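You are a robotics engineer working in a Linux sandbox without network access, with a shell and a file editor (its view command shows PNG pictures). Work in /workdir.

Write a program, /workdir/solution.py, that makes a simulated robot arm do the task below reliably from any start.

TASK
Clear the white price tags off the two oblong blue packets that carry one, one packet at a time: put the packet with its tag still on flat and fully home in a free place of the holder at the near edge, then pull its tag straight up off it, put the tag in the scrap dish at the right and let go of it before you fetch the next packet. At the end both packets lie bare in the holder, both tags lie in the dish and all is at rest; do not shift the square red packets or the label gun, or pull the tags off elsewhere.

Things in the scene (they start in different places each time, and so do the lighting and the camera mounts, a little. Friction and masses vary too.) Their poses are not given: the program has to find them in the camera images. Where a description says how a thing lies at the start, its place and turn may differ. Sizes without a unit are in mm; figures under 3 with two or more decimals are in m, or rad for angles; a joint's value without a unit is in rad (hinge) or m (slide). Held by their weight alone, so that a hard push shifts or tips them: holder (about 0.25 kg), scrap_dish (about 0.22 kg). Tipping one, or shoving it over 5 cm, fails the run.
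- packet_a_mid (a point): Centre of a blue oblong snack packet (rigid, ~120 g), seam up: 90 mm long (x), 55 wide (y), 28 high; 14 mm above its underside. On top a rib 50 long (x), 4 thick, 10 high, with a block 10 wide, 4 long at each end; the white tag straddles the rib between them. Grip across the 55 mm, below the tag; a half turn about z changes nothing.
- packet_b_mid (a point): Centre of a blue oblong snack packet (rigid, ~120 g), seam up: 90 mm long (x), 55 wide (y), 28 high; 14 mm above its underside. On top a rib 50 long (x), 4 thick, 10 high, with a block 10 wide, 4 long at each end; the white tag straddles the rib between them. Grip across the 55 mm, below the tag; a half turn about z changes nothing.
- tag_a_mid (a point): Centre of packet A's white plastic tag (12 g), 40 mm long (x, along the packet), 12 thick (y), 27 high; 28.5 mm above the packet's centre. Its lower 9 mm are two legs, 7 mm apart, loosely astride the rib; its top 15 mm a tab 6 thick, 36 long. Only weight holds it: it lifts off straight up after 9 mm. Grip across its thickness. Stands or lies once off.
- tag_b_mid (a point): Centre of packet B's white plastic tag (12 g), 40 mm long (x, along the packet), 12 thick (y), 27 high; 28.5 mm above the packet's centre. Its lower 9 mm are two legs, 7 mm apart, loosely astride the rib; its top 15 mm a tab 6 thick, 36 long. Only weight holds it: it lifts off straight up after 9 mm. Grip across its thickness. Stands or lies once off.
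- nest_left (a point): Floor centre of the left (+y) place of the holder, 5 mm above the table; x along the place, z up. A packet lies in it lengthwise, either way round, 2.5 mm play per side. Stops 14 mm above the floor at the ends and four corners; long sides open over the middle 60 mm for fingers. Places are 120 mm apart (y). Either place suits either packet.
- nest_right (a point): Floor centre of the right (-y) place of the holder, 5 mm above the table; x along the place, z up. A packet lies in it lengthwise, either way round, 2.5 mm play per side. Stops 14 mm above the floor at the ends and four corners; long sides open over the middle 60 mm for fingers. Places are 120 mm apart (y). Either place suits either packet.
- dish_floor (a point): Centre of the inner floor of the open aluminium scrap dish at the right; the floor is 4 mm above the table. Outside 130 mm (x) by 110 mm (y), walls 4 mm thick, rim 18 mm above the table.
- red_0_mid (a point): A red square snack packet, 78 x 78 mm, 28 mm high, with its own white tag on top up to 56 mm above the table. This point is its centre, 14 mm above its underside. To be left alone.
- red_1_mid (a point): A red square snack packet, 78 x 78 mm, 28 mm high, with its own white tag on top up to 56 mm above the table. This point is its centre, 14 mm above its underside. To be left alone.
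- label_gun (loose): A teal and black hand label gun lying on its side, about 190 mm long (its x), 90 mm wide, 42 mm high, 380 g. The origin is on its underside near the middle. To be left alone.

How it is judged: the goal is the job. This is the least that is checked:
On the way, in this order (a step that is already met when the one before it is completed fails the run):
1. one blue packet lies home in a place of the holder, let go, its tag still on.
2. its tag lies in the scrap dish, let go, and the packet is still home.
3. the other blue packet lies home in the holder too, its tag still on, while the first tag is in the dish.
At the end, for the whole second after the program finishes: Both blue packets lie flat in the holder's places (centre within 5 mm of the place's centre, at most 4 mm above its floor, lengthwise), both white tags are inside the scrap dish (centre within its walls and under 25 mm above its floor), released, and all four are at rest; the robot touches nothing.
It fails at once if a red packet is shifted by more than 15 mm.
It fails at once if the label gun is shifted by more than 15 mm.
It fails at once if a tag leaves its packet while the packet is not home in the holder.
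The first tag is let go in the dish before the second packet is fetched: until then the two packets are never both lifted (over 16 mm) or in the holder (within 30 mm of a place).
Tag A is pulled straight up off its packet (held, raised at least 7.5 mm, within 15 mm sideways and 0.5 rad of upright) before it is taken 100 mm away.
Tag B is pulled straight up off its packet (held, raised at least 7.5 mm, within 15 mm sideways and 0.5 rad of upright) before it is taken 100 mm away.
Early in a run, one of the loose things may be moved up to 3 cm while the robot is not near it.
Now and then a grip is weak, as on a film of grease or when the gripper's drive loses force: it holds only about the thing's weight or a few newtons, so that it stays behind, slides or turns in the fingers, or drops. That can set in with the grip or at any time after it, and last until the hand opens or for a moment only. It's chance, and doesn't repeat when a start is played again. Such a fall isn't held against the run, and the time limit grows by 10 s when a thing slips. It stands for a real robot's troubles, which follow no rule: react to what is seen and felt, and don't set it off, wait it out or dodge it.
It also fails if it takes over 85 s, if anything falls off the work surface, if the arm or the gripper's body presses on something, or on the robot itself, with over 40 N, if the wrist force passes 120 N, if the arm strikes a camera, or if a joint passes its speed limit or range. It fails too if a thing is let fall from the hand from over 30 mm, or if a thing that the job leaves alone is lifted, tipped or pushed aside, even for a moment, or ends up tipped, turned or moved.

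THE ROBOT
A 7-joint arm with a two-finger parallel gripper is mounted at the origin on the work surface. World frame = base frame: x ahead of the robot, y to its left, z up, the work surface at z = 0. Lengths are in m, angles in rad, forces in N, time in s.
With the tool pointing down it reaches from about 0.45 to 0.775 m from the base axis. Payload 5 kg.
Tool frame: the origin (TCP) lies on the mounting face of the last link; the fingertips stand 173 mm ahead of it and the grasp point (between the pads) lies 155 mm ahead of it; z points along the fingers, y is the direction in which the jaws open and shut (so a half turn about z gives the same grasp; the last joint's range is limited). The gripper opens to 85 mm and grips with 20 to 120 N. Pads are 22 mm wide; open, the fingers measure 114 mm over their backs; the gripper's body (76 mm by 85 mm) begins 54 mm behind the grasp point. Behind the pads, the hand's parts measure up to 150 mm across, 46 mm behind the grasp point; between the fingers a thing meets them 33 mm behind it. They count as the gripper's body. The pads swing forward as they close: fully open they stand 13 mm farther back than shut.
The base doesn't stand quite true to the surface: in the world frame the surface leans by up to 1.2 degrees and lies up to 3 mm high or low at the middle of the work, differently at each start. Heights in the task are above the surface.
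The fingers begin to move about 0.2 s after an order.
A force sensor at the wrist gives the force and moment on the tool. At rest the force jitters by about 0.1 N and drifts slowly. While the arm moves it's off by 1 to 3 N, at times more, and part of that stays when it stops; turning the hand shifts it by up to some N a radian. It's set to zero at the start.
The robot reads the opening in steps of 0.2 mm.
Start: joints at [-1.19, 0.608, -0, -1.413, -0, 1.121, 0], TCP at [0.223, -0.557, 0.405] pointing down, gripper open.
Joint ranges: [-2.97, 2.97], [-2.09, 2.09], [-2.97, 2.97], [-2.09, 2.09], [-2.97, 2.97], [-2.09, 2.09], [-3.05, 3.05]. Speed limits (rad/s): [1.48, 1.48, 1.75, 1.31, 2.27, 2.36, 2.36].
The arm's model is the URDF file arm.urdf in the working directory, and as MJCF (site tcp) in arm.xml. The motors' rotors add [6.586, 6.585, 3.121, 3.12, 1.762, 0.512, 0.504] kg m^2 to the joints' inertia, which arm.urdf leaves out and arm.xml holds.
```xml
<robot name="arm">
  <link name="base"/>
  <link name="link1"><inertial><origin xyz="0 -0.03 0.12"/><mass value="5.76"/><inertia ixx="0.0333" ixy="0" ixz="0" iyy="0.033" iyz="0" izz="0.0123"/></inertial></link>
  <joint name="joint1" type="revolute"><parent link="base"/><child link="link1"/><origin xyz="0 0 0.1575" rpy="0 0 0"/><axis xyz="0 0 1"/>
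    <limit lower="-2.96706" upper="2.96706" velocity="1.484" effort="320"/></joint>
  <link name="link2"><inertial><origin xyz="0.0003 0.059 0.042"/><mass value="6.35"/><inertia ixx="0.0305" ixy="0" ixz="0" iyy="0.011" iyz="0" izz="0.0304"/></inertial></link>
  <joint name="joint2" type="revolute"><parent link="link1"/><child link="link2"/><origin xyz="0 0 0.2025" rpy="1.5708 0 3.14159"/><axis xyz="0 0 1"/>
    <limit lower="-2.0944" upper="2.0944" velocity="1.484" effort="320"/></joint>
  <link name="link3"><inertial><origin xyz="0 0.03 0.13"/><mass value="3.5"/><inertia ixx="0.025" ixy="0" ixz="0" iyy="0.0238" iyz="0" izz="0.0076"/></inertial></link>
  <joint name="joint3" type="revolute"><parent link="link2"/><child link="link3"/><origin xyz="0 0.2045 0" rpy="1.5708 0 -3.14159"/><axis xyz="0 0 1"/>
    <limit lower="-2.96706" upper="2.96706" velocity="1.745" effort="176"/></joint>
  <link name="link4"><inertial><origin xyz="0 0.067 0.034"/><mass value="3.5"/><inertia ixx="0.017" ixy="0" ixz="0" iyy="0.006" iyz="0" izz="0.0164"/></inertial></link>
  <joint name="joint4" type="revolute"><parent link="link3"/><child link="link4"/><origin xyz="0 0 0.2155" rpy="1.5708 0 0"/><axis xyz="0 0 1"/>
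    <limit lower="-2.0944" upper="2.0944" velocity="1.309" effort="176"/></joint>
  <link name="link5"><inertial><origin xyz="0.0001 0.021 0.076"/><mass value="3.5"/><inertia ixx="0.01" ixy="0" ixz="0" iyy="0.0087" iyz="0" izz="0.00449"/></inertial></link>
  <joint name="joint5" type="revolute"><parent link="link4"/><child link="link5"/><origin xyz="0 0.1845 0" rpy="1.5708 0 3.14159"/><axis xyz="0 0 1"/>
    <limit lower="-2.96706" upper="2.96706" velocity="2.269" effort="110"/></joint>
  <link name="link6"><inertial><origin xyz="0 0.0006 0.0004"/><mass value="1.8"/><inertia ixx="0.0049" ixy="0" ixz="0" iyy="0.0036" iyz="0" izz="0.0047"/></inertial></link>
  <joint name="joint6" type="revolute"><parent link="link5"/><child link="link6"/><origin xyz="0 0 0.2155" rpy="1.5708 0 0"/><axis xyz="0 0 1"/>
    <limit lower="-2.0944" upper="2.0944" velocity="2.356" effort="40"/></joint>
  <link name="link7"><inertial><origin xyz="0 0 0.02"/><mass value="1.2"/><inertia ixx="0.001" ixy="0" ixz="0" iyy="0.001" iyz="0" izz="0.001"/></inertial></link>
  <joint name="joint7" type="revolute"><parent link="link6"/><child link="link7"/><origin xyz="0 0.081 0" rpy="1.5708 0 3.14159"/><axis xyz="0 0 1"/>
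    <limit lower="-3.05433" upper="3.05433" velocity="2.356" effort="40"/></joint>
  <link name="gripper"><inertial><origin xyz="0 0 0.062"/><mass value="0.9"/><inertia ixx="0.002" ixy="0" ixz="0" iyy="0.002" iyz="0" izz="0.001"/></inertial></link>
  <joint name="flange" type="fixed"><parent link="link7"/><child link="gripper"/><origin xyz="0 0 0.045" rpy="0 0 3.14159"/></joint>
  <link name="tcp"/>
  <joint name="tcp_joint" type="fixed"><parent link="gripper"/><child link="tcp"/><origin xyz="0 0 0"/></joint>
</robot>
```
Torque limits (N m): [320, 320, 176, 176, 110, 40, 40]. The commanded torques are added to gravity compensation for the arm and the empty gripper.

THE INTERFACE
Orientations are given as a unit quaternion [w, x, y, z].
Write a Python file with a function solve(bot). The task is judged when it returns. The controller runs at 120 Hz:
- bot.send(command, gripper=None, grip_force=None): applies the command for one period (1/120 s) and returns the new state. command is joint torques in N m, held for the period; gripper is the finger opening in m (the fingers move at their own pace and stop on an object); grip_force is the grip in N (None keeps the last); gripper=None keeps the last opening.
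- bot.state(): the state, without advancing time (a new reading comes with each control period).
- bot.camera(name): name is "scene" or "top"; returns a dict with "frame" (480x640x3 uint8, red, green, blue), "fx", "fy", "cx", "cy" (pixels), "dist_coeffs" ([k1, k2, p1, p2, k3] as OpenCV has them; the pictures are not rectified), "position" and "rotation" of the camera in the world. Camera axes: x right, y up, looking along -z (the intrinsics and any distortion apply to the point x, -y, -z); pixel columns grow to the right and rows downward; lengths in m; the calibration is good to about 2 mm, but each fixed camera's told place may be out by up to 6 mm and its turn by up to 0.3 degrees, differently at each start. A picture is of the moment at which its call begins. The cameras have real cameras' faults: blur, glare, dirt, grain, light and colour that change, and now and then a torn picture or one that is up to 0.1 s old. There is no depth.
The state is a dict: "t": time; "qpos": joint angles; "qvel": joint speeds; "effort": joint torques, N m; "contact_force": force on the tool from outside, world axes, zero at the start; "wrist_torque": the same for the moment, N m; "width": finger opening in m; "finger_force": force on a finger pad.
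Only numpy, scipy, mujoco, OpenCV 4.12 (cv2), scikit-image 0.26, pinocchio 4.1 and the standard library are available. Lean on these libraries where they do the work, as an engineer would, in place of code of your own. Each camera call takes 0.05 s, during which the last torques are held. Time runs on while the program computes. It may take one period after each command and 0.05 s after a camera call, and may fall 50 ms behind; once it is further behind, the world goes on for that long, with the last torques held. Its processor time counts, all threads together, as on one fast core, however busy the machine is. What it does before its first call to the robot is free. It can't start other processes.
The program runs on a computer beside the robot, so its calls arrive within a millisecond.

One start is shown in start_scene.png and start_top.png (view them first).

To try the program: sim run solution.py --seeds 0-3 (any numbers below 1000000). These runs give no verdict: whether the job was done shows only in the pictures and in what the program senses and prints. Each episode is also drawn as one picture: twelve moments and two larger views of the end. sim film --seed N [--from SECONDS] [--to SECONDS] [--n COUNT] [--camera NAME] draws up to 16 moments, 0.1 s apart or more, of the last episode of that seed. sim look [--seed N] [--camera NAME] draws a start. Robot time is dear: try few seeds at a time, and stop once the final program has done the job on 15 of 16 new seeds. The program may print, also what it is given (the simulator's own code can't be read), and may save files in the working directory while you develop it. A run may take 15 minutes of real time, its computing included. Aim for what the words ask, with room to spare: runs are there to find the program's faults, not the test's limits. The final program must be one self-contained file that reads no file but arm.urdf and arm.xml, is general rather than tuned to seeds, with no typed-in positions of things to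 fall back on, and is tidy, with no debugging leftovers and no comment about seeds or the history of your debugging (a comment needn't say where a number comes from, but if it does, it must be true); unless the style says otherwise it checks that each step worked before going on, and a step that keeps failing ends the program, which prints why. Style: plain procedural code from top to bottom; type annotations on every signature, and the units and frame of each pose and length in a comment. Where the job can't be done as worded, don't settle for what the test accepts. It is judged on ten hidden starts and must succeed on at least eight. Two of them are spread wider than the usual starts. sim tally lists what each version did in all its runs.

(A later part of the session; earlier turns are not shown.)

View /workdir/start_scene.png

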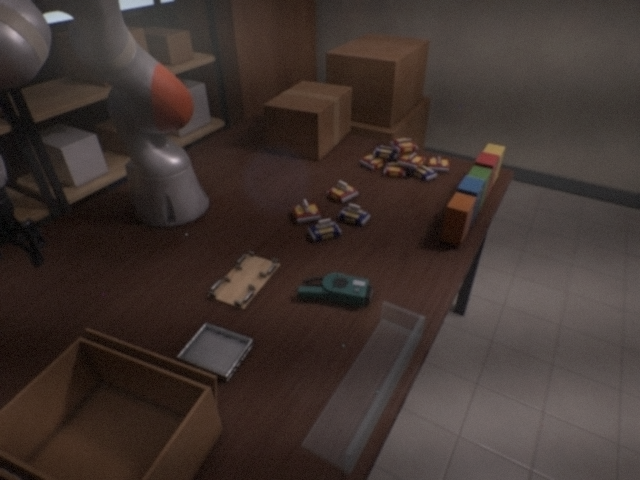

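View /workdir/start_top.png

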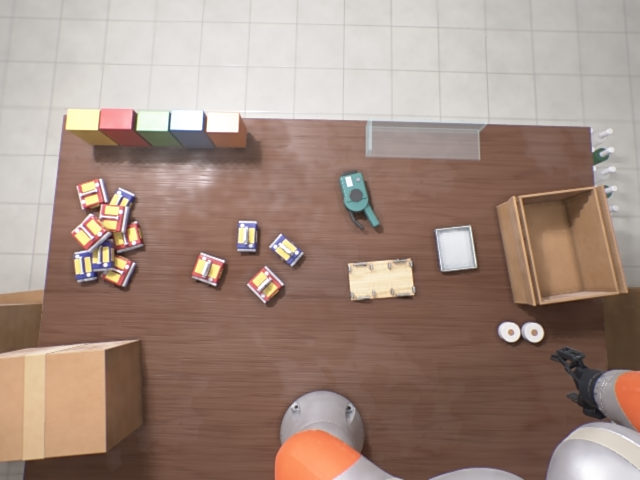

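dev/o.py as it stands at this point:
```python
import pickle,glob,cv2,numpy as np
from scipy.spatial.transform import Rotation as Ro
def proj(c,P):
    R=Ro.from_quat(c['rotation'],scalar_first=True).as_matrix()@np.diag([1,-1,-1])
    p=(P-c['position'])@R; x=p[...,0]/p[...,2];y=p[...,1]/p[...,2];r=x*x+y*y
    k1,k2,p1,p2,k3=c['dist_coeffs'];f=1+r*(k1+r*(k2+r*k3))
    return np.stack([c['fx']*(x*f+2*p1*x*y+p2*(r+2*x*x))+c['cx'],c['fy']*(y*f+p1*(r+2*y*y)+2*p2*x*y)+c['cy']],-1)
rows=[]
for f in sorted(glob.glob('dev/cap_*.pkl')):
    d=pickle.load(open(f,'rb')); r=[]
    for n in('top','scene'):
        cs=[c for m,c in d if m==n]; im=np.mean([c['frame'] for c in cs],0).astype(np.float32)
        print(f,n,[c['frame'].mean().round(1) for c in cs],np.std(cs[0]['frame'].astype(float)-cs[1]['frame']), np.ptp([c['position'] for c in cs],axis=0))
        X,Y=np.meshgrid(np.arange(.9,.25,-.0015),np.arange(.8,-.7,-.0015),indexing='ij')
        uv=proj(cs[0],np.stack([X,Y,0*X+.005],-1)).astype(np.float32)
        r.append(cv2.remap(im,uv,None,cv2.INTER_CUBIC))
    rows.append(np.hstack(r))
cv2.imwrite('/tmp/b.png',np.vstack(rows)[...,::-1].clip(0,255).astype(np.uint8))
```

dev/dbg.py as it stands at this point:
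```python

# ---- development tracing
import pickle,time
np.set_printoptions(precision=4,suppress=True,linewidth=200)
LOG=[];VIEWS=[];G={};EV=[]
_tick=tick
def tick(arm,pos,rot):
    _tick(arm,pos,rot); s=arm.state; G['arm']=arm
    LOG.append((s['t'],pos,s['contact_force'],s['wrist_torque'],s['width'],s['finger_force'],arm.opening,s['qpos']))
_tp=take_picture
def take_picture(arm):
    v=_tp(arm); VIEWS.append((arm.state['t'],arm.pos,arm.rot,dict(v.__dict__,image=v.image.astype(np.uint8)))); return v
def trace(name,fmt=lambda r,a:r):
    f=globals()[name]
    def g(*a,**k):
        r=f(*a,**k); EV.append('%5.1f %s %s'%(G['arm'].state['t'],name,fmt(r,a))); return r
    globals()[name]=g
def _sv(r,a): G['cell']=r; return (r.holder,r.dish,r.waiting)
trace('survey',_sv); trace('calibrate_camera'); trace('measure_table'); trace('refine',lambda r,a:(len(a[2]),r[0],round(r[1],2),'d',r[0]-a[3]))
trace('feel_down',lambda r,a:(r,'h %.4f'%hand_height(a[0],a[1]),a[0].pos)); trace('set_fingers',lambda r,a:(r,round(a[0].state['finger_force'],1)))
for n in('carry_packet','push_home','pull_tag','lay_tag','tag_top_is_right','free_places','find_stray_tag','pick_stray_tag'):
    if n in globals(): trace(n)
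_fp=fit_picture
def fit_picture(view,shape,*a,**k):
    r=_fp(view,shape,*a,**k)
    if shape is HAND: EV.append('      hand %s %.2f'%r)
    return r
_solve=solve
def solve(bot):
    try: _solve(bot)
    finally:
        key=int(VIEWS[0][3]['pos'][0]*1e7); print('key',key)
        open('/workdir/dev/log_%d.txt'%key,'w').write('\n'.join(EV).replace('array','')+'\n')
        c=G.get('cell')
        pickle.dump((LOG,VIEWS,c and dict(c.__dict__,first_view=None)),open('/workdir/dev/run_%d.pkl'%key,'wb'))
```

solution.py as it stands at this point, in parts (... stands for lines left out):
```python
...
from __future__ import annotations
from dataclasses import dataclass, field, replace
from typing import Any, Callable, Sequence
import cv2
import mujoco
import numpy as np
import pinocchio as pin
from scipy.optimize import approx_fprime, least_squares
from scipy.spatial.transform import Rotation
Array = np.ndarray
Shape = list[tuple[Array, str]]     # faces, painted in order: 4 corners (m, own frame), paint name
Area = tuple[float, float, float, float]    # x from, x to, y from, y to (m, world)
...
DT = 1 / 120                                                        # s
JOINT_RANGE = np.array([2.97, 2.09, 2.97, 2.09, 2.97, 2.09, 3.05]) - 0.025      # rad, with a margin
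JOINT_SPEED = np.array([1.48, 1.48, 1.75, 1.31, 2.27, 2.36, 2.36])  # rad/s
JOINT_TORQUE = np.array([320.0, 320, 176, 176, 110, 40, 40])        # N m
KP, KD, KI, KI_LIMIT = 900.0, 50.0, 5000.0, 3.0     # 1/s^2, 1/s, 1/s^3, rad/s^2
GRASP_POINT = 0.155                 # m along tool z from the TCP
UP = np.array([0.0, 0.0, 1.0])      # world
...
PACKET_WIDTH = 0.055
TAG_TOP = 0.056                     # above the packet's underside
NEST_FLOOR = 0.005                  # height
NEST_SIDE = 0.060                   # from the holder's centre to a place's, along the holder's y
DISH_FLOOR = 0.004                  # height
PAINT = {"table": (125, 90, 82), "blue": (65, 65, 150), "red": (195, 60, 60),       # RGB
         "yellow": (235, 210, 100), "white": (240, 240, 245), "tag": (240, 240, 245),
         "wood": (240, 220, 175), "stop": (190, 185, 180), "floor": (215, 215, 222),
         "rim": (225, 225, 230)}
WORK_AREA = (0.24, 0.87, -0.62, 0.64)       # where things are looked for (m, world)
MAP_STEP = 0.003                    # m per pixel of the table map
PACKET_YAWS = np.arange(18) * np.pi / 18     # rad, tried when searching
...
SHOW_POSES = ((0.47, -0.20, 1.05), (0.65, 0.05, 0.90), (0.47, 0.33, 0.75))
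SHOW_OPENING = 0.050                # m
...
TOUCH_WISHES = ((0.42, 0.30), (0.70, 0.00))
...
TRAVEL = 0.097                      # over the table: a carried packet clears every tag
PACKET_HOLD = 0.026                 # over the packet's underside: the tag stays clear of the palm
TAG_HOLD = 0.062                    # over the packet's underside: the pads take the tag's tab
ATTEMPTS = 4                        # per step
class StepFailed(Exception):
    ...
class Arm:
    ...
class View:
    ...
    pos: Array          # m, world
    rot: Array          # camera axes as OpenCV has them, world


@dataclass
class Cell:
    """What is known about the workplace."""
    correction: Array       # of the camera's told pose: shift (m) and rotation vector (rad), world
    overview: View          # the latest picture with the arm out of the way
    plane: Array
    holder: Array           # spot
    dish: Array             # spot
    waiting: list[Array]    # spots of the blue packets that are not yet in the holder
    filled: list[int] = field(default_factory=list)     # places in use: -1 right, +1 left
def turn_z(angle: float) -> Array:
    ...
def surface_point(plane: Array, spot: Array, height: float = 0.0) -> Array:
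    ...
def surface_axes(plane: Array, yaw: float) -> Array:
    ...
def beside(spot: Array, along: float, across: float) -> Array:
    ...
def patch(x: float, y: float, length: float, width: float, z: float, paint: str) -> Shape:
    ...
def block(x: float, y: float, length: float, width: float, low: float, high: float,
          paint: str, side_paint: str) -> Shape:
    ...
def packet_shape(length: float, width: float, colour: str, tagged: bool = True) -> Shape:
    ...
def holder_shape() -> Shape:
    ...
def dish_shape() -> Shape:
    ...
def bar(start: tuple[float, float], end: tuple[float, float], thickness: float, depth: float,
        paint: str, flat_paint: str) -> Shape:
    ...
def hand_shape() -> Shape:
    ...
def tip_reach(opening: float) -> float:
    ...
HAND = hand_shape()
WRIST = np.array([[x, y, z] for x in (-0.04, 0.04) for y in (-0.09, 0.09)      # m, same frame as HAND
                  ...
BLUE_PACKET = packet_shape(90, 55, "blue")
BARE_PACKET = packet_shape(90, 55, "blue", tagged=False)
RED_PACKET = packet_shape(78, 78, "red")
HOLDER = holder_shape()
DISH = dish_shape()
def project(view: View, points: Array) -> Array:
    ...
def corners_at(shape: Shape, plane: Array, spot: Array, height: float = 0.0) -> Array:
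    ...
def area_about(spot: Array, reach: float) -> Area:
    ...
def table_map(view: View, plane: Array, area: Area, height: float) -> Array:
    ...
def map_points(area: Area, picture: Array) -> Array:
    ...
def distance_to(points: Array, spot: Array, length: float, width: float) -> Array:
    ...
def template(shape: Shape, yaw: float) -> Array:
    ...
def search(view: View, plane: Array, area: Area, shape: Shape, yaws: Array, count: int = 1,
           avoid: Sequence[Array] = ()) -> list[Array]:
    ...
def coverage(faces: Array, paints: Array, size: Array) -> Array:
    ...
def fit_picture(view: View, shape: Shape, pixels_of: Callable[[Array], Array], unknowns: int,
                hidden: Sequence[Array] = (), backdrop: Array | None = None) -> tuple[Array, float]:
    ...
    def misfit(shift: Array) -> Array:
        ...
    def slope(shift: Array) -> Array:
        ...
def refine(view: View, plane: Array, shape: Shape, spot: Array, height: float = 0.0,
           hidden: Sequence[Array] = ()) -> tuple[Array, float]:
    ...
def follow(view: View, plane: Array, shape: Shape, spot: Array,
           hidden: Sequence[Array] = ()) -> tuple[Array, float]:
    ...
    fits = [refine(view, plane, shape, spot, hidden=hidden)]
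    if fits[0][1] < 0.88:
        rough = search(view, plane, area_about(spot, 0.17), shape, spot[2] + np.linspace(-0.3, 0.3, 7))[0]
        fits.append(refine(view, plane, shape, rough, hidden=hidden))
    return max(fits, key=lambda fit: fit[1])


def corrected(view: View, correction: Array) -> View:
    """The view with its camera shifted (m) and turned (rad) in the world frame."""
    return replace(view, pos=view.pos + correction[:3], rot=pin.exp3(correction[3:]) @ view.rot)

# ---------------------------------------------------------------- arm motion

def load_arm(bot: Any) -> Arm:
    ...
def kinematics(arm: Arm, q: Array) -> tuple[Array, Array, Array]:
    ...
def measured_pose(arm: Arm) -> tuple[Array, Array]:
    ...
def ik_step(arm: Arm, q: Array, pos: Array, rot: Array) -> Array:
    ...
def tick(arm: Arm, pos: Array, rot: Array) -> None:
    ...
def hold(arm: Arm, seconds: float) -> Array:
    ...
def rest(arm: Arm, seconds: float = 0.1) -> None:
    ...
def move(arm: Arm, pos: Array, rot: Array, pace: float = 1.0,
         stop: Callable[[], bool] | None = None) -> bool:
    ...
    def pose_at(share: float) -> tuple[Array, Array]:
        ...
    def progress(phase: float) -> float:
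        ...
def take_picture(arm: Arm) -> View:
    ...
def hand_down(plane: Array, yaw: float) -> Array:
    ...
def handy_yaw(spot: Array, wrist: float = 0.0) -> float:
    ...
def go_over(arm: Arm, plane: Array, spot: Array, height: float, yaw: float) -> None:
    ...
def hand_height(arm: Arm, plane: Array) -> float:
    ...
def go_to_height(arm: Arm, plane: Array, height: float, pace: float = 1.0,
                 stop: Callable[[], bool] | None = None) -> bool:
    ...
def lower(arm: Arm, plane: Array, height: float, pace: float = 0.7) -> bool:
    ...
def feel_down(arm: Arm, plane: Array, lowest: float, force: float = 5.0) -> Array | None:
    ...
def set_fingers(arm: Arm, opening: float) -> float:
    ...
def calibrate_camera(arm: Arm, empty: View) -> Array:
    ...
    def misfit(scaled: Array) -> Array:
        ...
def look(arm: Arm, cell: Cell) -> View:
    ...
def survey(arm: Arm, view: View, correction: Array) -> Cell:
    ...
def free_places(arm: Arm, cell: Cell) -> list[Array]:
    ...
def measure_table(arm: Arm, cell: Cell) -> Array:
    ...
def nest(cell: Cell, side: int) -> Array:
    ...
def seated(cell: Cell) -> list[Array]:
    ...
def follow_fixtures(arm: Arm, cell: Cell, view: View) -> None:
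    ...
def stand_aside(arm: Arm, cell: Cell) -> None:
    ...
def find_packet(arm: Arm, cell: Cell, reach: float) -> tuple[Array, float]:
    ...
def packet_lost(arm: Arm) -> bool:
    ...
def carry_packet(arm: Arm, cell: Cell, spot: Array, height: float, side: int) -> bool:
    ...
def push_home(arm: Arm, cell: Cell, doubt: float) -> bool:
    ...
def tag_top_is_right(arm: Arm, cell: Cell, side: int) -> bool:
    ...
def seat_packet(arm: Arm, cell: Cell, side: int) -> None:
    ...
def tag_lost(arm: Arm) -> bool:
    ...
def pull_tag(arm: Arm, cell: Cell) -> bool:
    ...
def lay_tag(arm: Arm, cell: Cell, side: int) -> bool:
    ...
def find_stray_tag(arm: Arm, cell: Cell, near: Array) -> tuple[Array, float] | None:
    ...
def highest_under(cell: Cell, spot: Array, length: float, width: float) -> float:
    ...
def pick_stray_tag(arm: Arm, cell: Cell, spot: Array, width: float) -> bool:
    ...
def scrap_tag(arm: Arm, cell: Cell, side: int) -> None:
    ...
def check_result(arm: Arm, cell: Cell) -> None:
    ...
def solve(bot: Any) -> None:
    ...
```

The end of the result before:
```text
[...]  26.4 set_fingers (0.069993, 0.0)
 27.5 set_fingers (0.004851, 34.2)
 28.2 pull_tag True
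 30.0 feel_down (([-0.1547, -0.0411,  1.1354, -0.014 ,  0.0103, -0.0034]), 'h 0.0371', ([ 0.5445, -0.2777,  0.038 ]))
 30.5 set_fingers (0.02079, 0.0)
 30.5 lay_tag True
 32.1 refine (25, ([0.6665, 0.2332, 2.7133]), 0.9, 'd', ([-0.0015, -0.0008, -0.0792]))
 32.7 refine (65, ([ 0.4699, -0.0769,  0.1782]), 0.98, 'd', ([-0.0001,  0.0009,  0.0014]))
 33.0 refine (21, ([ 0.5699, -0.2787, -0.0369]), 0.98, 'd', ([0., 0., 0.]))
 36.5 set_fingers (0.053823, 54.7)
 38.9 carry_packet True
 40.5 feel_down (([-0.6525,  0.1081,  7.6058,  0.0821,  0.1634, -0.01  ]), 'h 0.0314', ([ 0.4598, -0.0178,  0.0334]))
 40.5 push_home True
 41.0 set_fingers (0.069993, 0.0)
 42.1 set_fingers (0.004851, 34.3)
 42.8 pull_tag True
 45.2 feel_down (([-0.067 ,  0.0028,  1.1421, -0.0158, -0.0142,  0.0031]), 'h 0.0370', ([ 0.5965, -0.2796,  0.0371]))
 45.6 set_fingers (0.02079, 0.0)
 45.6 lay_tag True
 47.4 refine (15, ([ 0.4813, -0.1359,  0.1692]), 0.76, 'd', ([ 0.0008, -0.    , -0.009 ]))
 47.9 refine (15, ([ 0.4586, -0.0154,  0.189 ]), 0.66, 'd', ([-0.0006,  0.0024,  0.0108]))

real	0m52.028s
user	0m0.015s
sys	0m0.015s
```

```bash
cd /workdir; cat > dev/v2.py <<'E'
import sys,glob,pickle,os
sys.path.insert(0,'/workdir'); from solution import *
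np.set_printoptions(precision=3,suppress=True,linewidth=200)
rows=[]
fs=sorted(glob.glob('dev/run_*.pkl'),key=os.path.getmtime)[-int(sys.argv[1]):]
for f in fs:
    L,V,c=pickle.load(open(f,'rb')); r=[]; print(f)
    for k,(t,p,R,v) in enumerate(V[1:4]):
        v=corrected(View(**v),c['correction']); px=project(v,np.array([a for a,_ in HAND])@R.T+p)
        u,w=px.mean((0,1)).round().astype(int)
        for img in ([V[0][3]['image']] if k==0 else [])+[v.image]:
            im=cv2.resize(img[w-32:w+32,u-32:u+32],None,fx=6,fy=6,interpolation=cv2.INTER_CUBIC)
            m=np.zeros(im.shape[:2],np.uint8)
            for q in px: cv2.fillConvexPoly(m,((q-[u-32,w-32]+.5)*6-.5).round().astype(np.int32),1)
            cv2.drawContours(im,cv2.findContours(m,cv2.RETR_LIST,1)[0],-1,(0,255,0)); r.append(im)
    r.append(cv2.resize(V[-1][3]['image'][170:362,330:522],None,fx=2,fy=2))
    rows.append(np.hstack(r))
    for t,p,R,v in V[:5]:
        v=corrected(View(**dict(v,image=v['image'].astype(np.float32))),c['correction'])
        print('  ',t,[(lambda s,q:((s-c[n])[:2]*1e3,round(q,2)))(*follow(v,c['plane'],sh,c[n])) for n,sh in(('holder',HOLDER),('dish',DISH))])
cv2.imwrite('/tmp/b.png',np.vstack(rows)[...,::-1])
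E
export OMP_NUM_THREADS=1 OPENBLAS_NUM_THREADS=1; python3 dev/v2.py 5 | sed 's/array//g'
python3 - <<'E'
import pickle,numpy as np
np.set_printoptions(precision=2,suppress=True,linewidth=200)
L,V,c=pickle.load(open('/workdir/dev/run_3800669.pkl','rb'))
for l in L[::6]:
    if 40.7<l[0]<42.3 or 44<l[0]<45.2: print('%.2f'%l[0],l[1]*1e3,l[2],'%.1f %.1f'%(l[4]*1e3,l[5]))
E
```

View /tmp/b.png

```text
dev/run_3908050.pkl
   0.3083 [(([ -9.859, -13.787]), 0.95), (([ 0.082, -0.073]), 0.98)]
   2.6833 [(([-9.021, 55.79 ]), 0.27), (([ 0.461, -0.365]), 0.97)]
   4.1083 [(([-0.191, -0.699]), 0.95), (([ 1.154, -2.548]), 0.97)]
   5.4917 [(([-0.253, -0.485]), 0.95), (([ 0.458, -0.751]), 0.98)]
   16.475 [(([-0.084, -0.669]), 0.94), (([ 2.975, -3.934]), 0.5)]
Traceback (most recent call last):
  File "/workdir/dev/v2.py", line 7, in <module>
    L,V,c=pickle.load(open(f,'rb')); r=[]; print(f)
          ~~~~~~~~~~~^^^^^^^^^^^^^^
ModuleNotFoundError: No module named 'program'
Traceback (most recent call last):
  File "<stdin>", line 3, in <module>
ModuleNotFoundError: No module named 'program'
```

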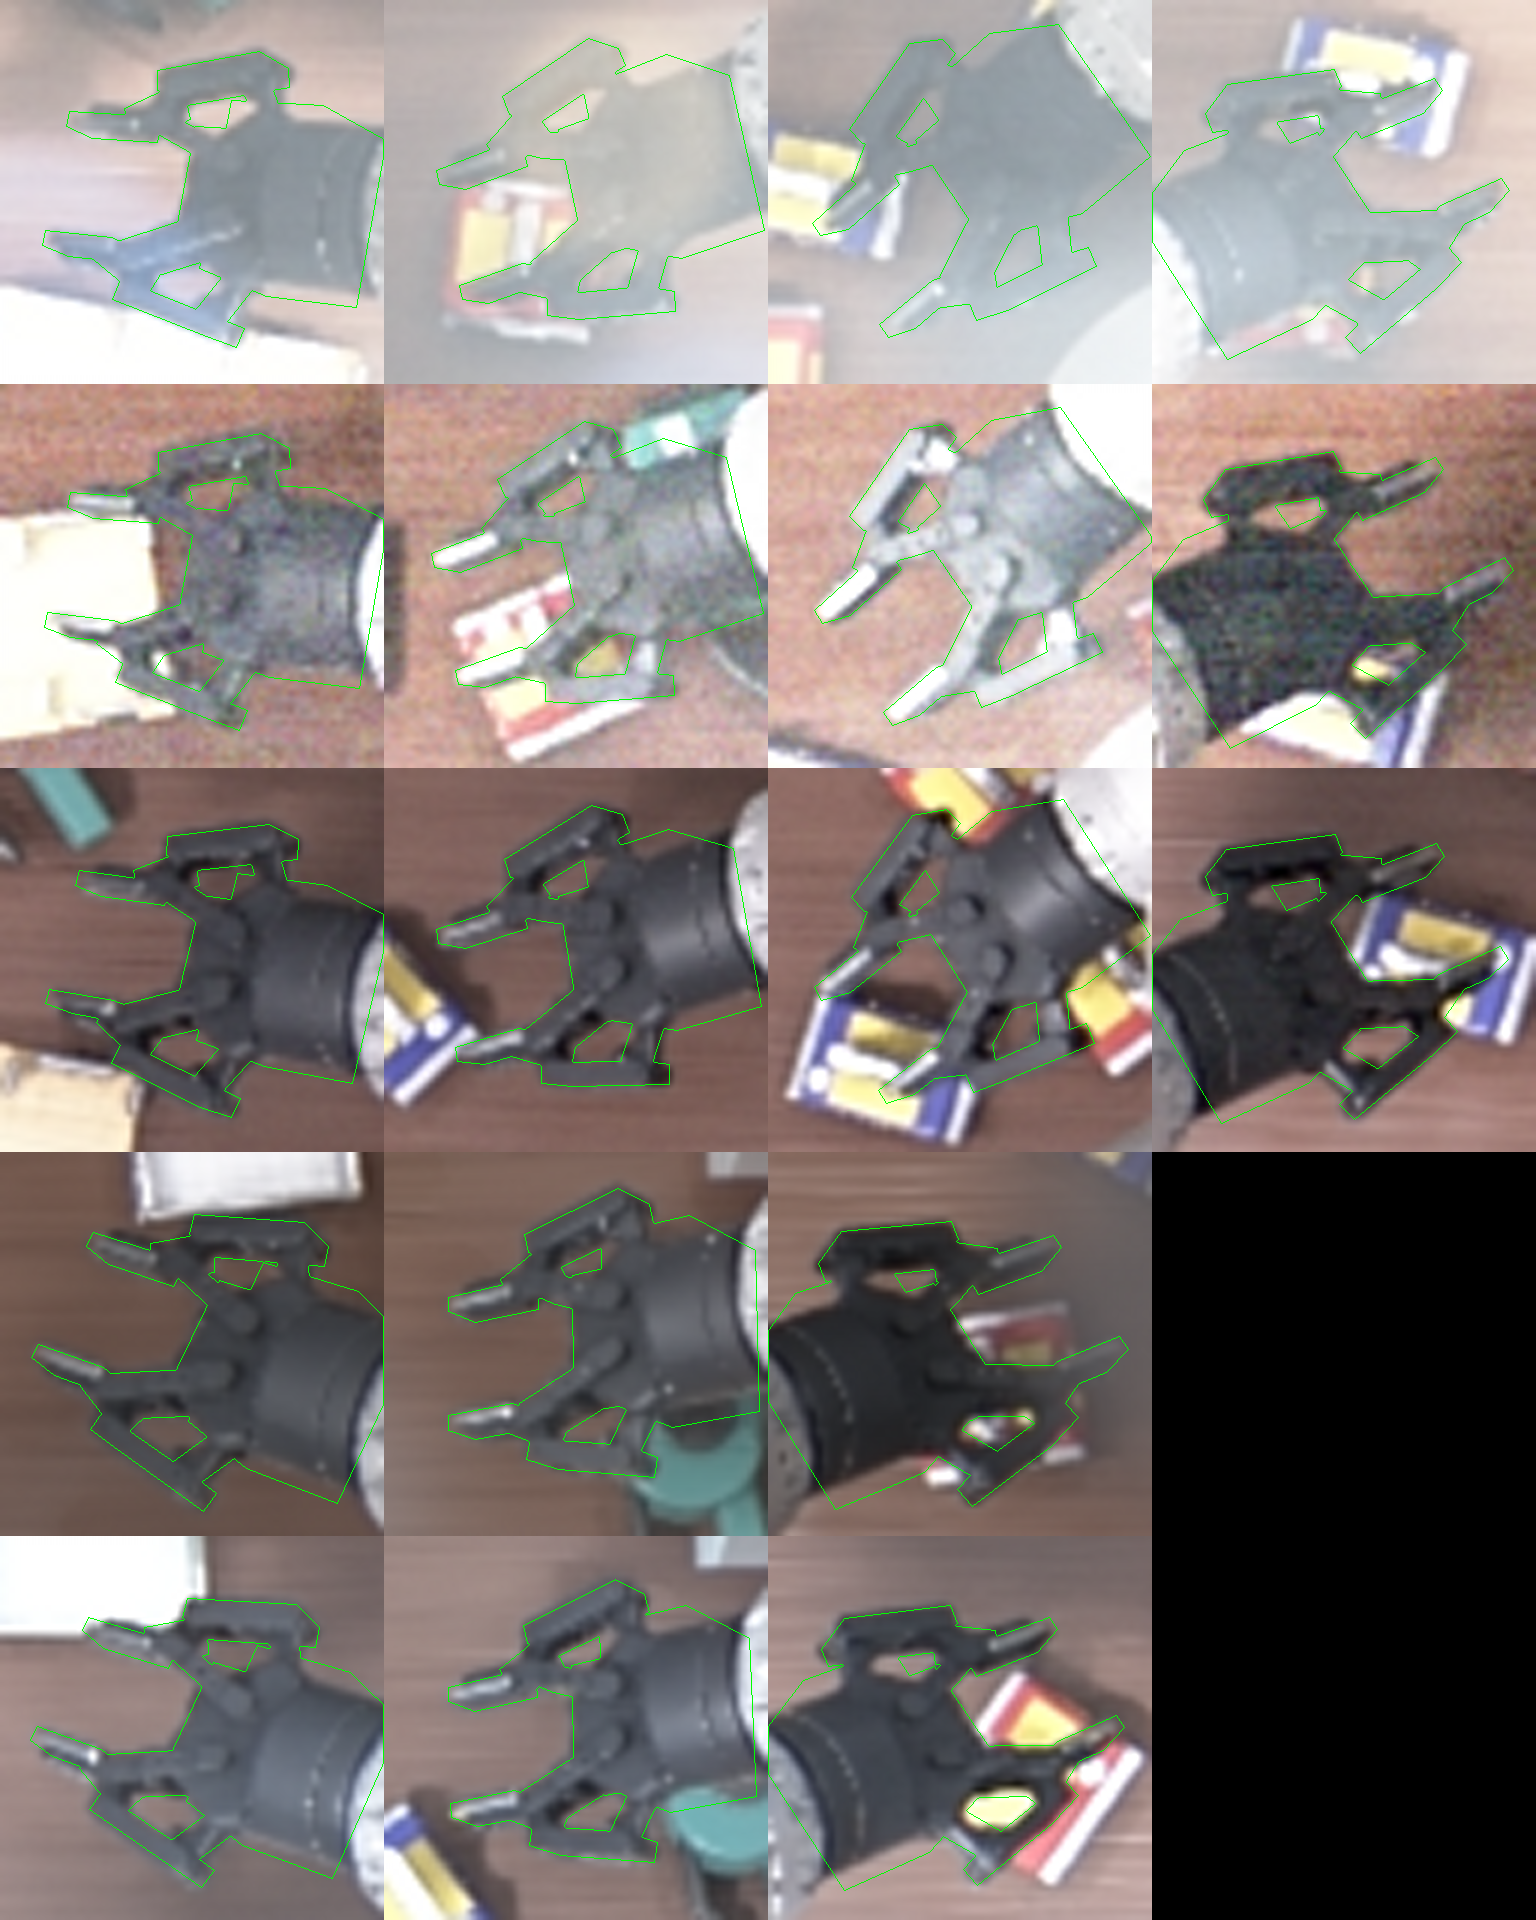

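```bash
cd /workdir; sed -i 's/first_view=None/overview=None/' dev/dbg.py; sed -i 's/^np.set_print/import solution; sys.modules["program"]=solution\n&/' dev/v2.py
export OMP_NUM_THREADS=1 OPENBLAS_NUM_THREADS=1; python3 dev/v2.py 5 | sed 's/array//g'
python3 - <<'E'
import pickle,numpy as np,sys,solution
sys.modules["program"]=solution
np.set_printoptions(precision=2,suppress=True,linewidth=200)
L,V,c=pickle.load(open('/workdir/dev/run_3800669.pkl','rb'))
for l in L[::6]:
    if 40.7<l[0]<42.3 or 44<l[0]<45.2: print('%.2f'%l[0],l[1]*1e3,l[2],'%.1f %.1f'%(l[4]*1e3,l[5]))
E
```

View /tmp/b.png

```text
dev/run_3908050.pkl
   0.3083 [(([ -9.859, -13.787]), 0.95), (([ 0.082, -0.073]), 0.98)]
   2.6833 [(([-9.021, 55.79 ]), 0.27), (([ 0.461, -0.365]), 0.97)]
   4.1083 [(([-0.191, -0.699]), 0.95), (([ 1.154, -2.548]), 0.97)]
   5.4917 [(([-0.253, -0.485]), 0.95), (([ 0.458, -0.751]), 0.98)]
   16.475 [(([-0.084, -0.669]), 0.94), (([ 2.975, -3.934]), 0.5)]
dev/run_3733893.pkl
   0.3083 [(([21.195,  0.277]), 0.94), (([0.247, 0.403]), 0.96)]
   2.6833 [(([18.578, -1.447]), 0.3), (([0.161, 0.652]), 0.96)]
   4.0417 [(([0.125, 0.998]), 0.95), (([0.235, 0.497]), 0.96)]
   5.425 [(([0.017, 0.641]), 0.95), (([0.247, 0.668]), 0.96)]
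   17.85 [(([0.051, 0.592]), 0.94), (([0.568, 0.12 ]), 0.96)]
dev/run_3800669.pkl
   0.3083 [(([-0.077, -0.734]), 0.95), (([-12.041, -22.066]), 0.93)]
   2.6833 [(([76.135, 29.35 ]), 0.56), (([-2.38 ,  1.888]), 0.94)]
   4.0917 [(([ 0.013, -1.708]), 0.78), (([0., 0.]), 0.93)]
   5.475 [(([ 0.032, -0.67 ]), 0.96), (([0.128, 0.095]), 0.93)]
   17.45 [(([-0.138, -0.745]), 0.94), (([0.262, 0.148]), 0.92)]
dev/run_3881705.pkl
   0.3083 [(([  7.653, -16.36 ]), 0.92), (([-0.04 , -0.002]), 0.95)]
   2.6833 [(([ 61.959, -12.576]), 0.36), (([-0.23 , -0.223]), 0.95)]
   4.0917 [(([ 1.518, -1.101]), 0.93), (([-0.164, -0.243]), 0.95)]
   5.475 [(([ 1.207, -0.766]), 0.97), (([-0.092,  0.172]), 0.95)]
   17.2667 [(([ 0.38 , -0.503]), 0.93), (([0.002, 0.003]), 0.95)]
dev/run_3928602.pkl
   0.3083 [(([ 9.151, 17.601]), 0.97), (([-0.049,  0.031]), 0.98)]
   2.6833 [(([-91.884,  82.926]), 0.5), (([ 0.925, -0.661]), 0.96)]
   4.0917 [(([ 0.178, -0.758]), 0.97), (([ 0.385, -0.144]), 0.99)]
   5.95 [(([-0.005, -1.484]), 0.97), (([ 0.191, -0.173]), 0.98)]
   18.8833 [(([ 0.158, -1.086]), 0.97), (([0., 0.]), 0.98)]
40.74 [456.01  41.99  66.55] [-0.34  0.31 -0.27] 70.0 0.0
40.79 [456.01  41.99  66.55] [-0.01  0.71  0.01] 70.0 0.0
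40.84 [456.01  41.99  66.55] [-0.22  0.29 -0.25] 68.6 0.0
40.89 [456.01  41.99  66.55] [-0.22  0.41 -0.06] 61.9 0.0
40.94 [456.01  41.99  66.55] [-0.04 -0.15 -0.4 ] 54.5 0.0
40.99 [456.01  41.99  66.55] [ 0.07  0.37 -0.01] 46.9 0.0
41.04 [456.01  41.99  66.55] [-0.28  0.15 -0.13] 39.3 0.0
41.09 [456.01  41.99  66.55] [-0.19  0.41 -0.53] 31.9 0.0
41.14 [456.01  41.99  66.55] [-0.    0.35 -0.1 ] 24.3 0.0
41.19 [456.01  41.99  66.55] [-0.05  0.09 -0.02] 16.6 0.0
41.24 [456.01  41.99  66.55] [-0.02  0.4  -0.03] 9.2 0.0
41.29 [456.01  41.99  66.55] [-0.75  0.24  4.63] 4.9 34.5
41.34 [456.01  41.99  66.55] [-0.29  0.21  2.71] 4.9 34.2
41.39 [456.01  41.99  66.55] [-0.23  0.35  3.26] 4.9 34.3
41.44 [456.01  41.99  66.62] [-0.38  0.04 -0.72] 4.9 33.8
41.49 [456.01  41.98  67.12] [-0.09  0.4  -0.97] 4.9 33.8
41.54 [456.    41.96  68.38] [ 0.46 -0.41 -0.84] 5.5 16.8
41.59 [455.99  41.93  70.59] [ 0.08  0.19 -1.25] 5.5 15.1
41.64 [455.99  41.89  73.74] [ 0.12  0.43 -0.79] 5.5 14.7
41.69 [455.97  41.84  77.63] [ 0.23 -0.07 -0.73] 5.5 14.6
41.74 [455.96  41.78  81.91] [-0.21  0.71 -0.67] 5.5 14.6
41.79 [455.95  41.72  86.15] [-0.13  0.59 -0.61] 5.5 14.6
41.84 [455.93  41.67  89.94] [-0.26  0.39 -0.01] 5.5 14.6
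41.89 [455.92  41.62  92.94] [-0.27  0.39  0.67] 5.5 14.6
41.94 [455.92  41.6   94.98] [0.12 0.29 0.54] 5.5 14.6
41.99 [455.91  41.58  96.1 ] [0.07 0.4  0.79] 5.5 14.6
42.04 [455.91  41.58  96.5 ] [-0.14  0.36  0.05] 5.5 14.6
42.09 [455.91  41.57  96.54] [ 0.04  0.07 -0.13] 5.5 14.6
42.14 [455.98  41.51  96.54] [-0.62  0.38 -0.15] 5.5 14.6
42.19 [456.34  41.19  96.54] [-0.49  0.81 -0.4 ] 5.5 14.6
42.24 [457.22  40.38  96.52] [-0.69  0.7  -0.19] 5.5 14.6
42.29 [458.85  38.89  96.49] [-0.8   1.02  0.32] 5.5 14.6
44.04 [ 619.3  -326.18   82.3 ] [-0.36  0.11  2.05] 5.5 14.6
44.09 [ 619.32 -326.08   74.42] [ 0.45 -0.06  1.75] 5.5 14.6
44.14 [ 619.35 -325.95   65.21] [0.45 0.4  0.08] 5.5 14.6
44.19 [ 619.38 -325.82   55.99] [-0.05 -0.02 -1.03] 5.5 14.6
44.24 [ 619.41 -325.71   48.12] [-0.35  0.67 -1.97] 5.5 14.6
44.29 [ 619.42 -325.64   42.53] [ 0.3   0.35 -2.27] 5.5 14.6
44.34 [ 619.43 -325.59   39.49] [ 0.21  0.46 -1.95] 5.5 14.6
44.39 [ 619.44 -325.58   38.49] [-0.07  0.51 -0.85] 5.5 14.6
44.44 [ 619.44 -325.58   38.42] [-0.22  0.04  0.2 ] 5.5 14.6
44.49 [ 619.44 -325.58   38.42] [ 0.22  0.32 -0.02] 5.5 14.6
44.54 [ 619.44 -325.58   38.36] [-0.15 -0.08  0.74] 5.5 14.6
44.59 [ 619.44 -325.57   37.67] [0.06 0.52 0.86] 5.5 14.6
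44.64 [ 619.44 -325.55   36.29] [-0.22  0.06 -0.46] 5.5 14.6
44.69 [ 619.45 -325.53   34.79] [ 0.04  0.3  -0.23] 5.5 14.6
44.74 [ 619.45 -325.51   33.29] [-0.28  0.66  0.03] 5.5 14.6
44.79 [ 619.46 -325.49   31.79] [0.   0.42 1.46] 5.5 14.9
44.84 [ 619.46 -325.47   30.29] [-0.07  0.55  1.21] 5.5 14.8
44.89 [ 619.46 -325.46   29.54] [ 1.54 -0.76  3.7 ] 5.1 32.6
44.94 [ 619.46 -325.46   29.54] [-1.39  0.62  9.17] 5.1 33.8
44.99 [ 619.46 -325.46   29.54] [-0.79  0.68  8.65] 5.1 33.7
45.04 [ 619.46 -325.46   29.54] [-1.25  0.28 10.43] 5.1 33.9
45.09 [ 619.46 -325.46   29.54] [-1.22  0.74 11.61] 5.1 34.1
45.14 [ 619.46 -325.46   29.54] [-1.43  0.68 13.21] 5.1 34.3
45.19 [ 619.46 -325.46   29.54] [-1.66  0.64 13.53] 5.1 34.4
```

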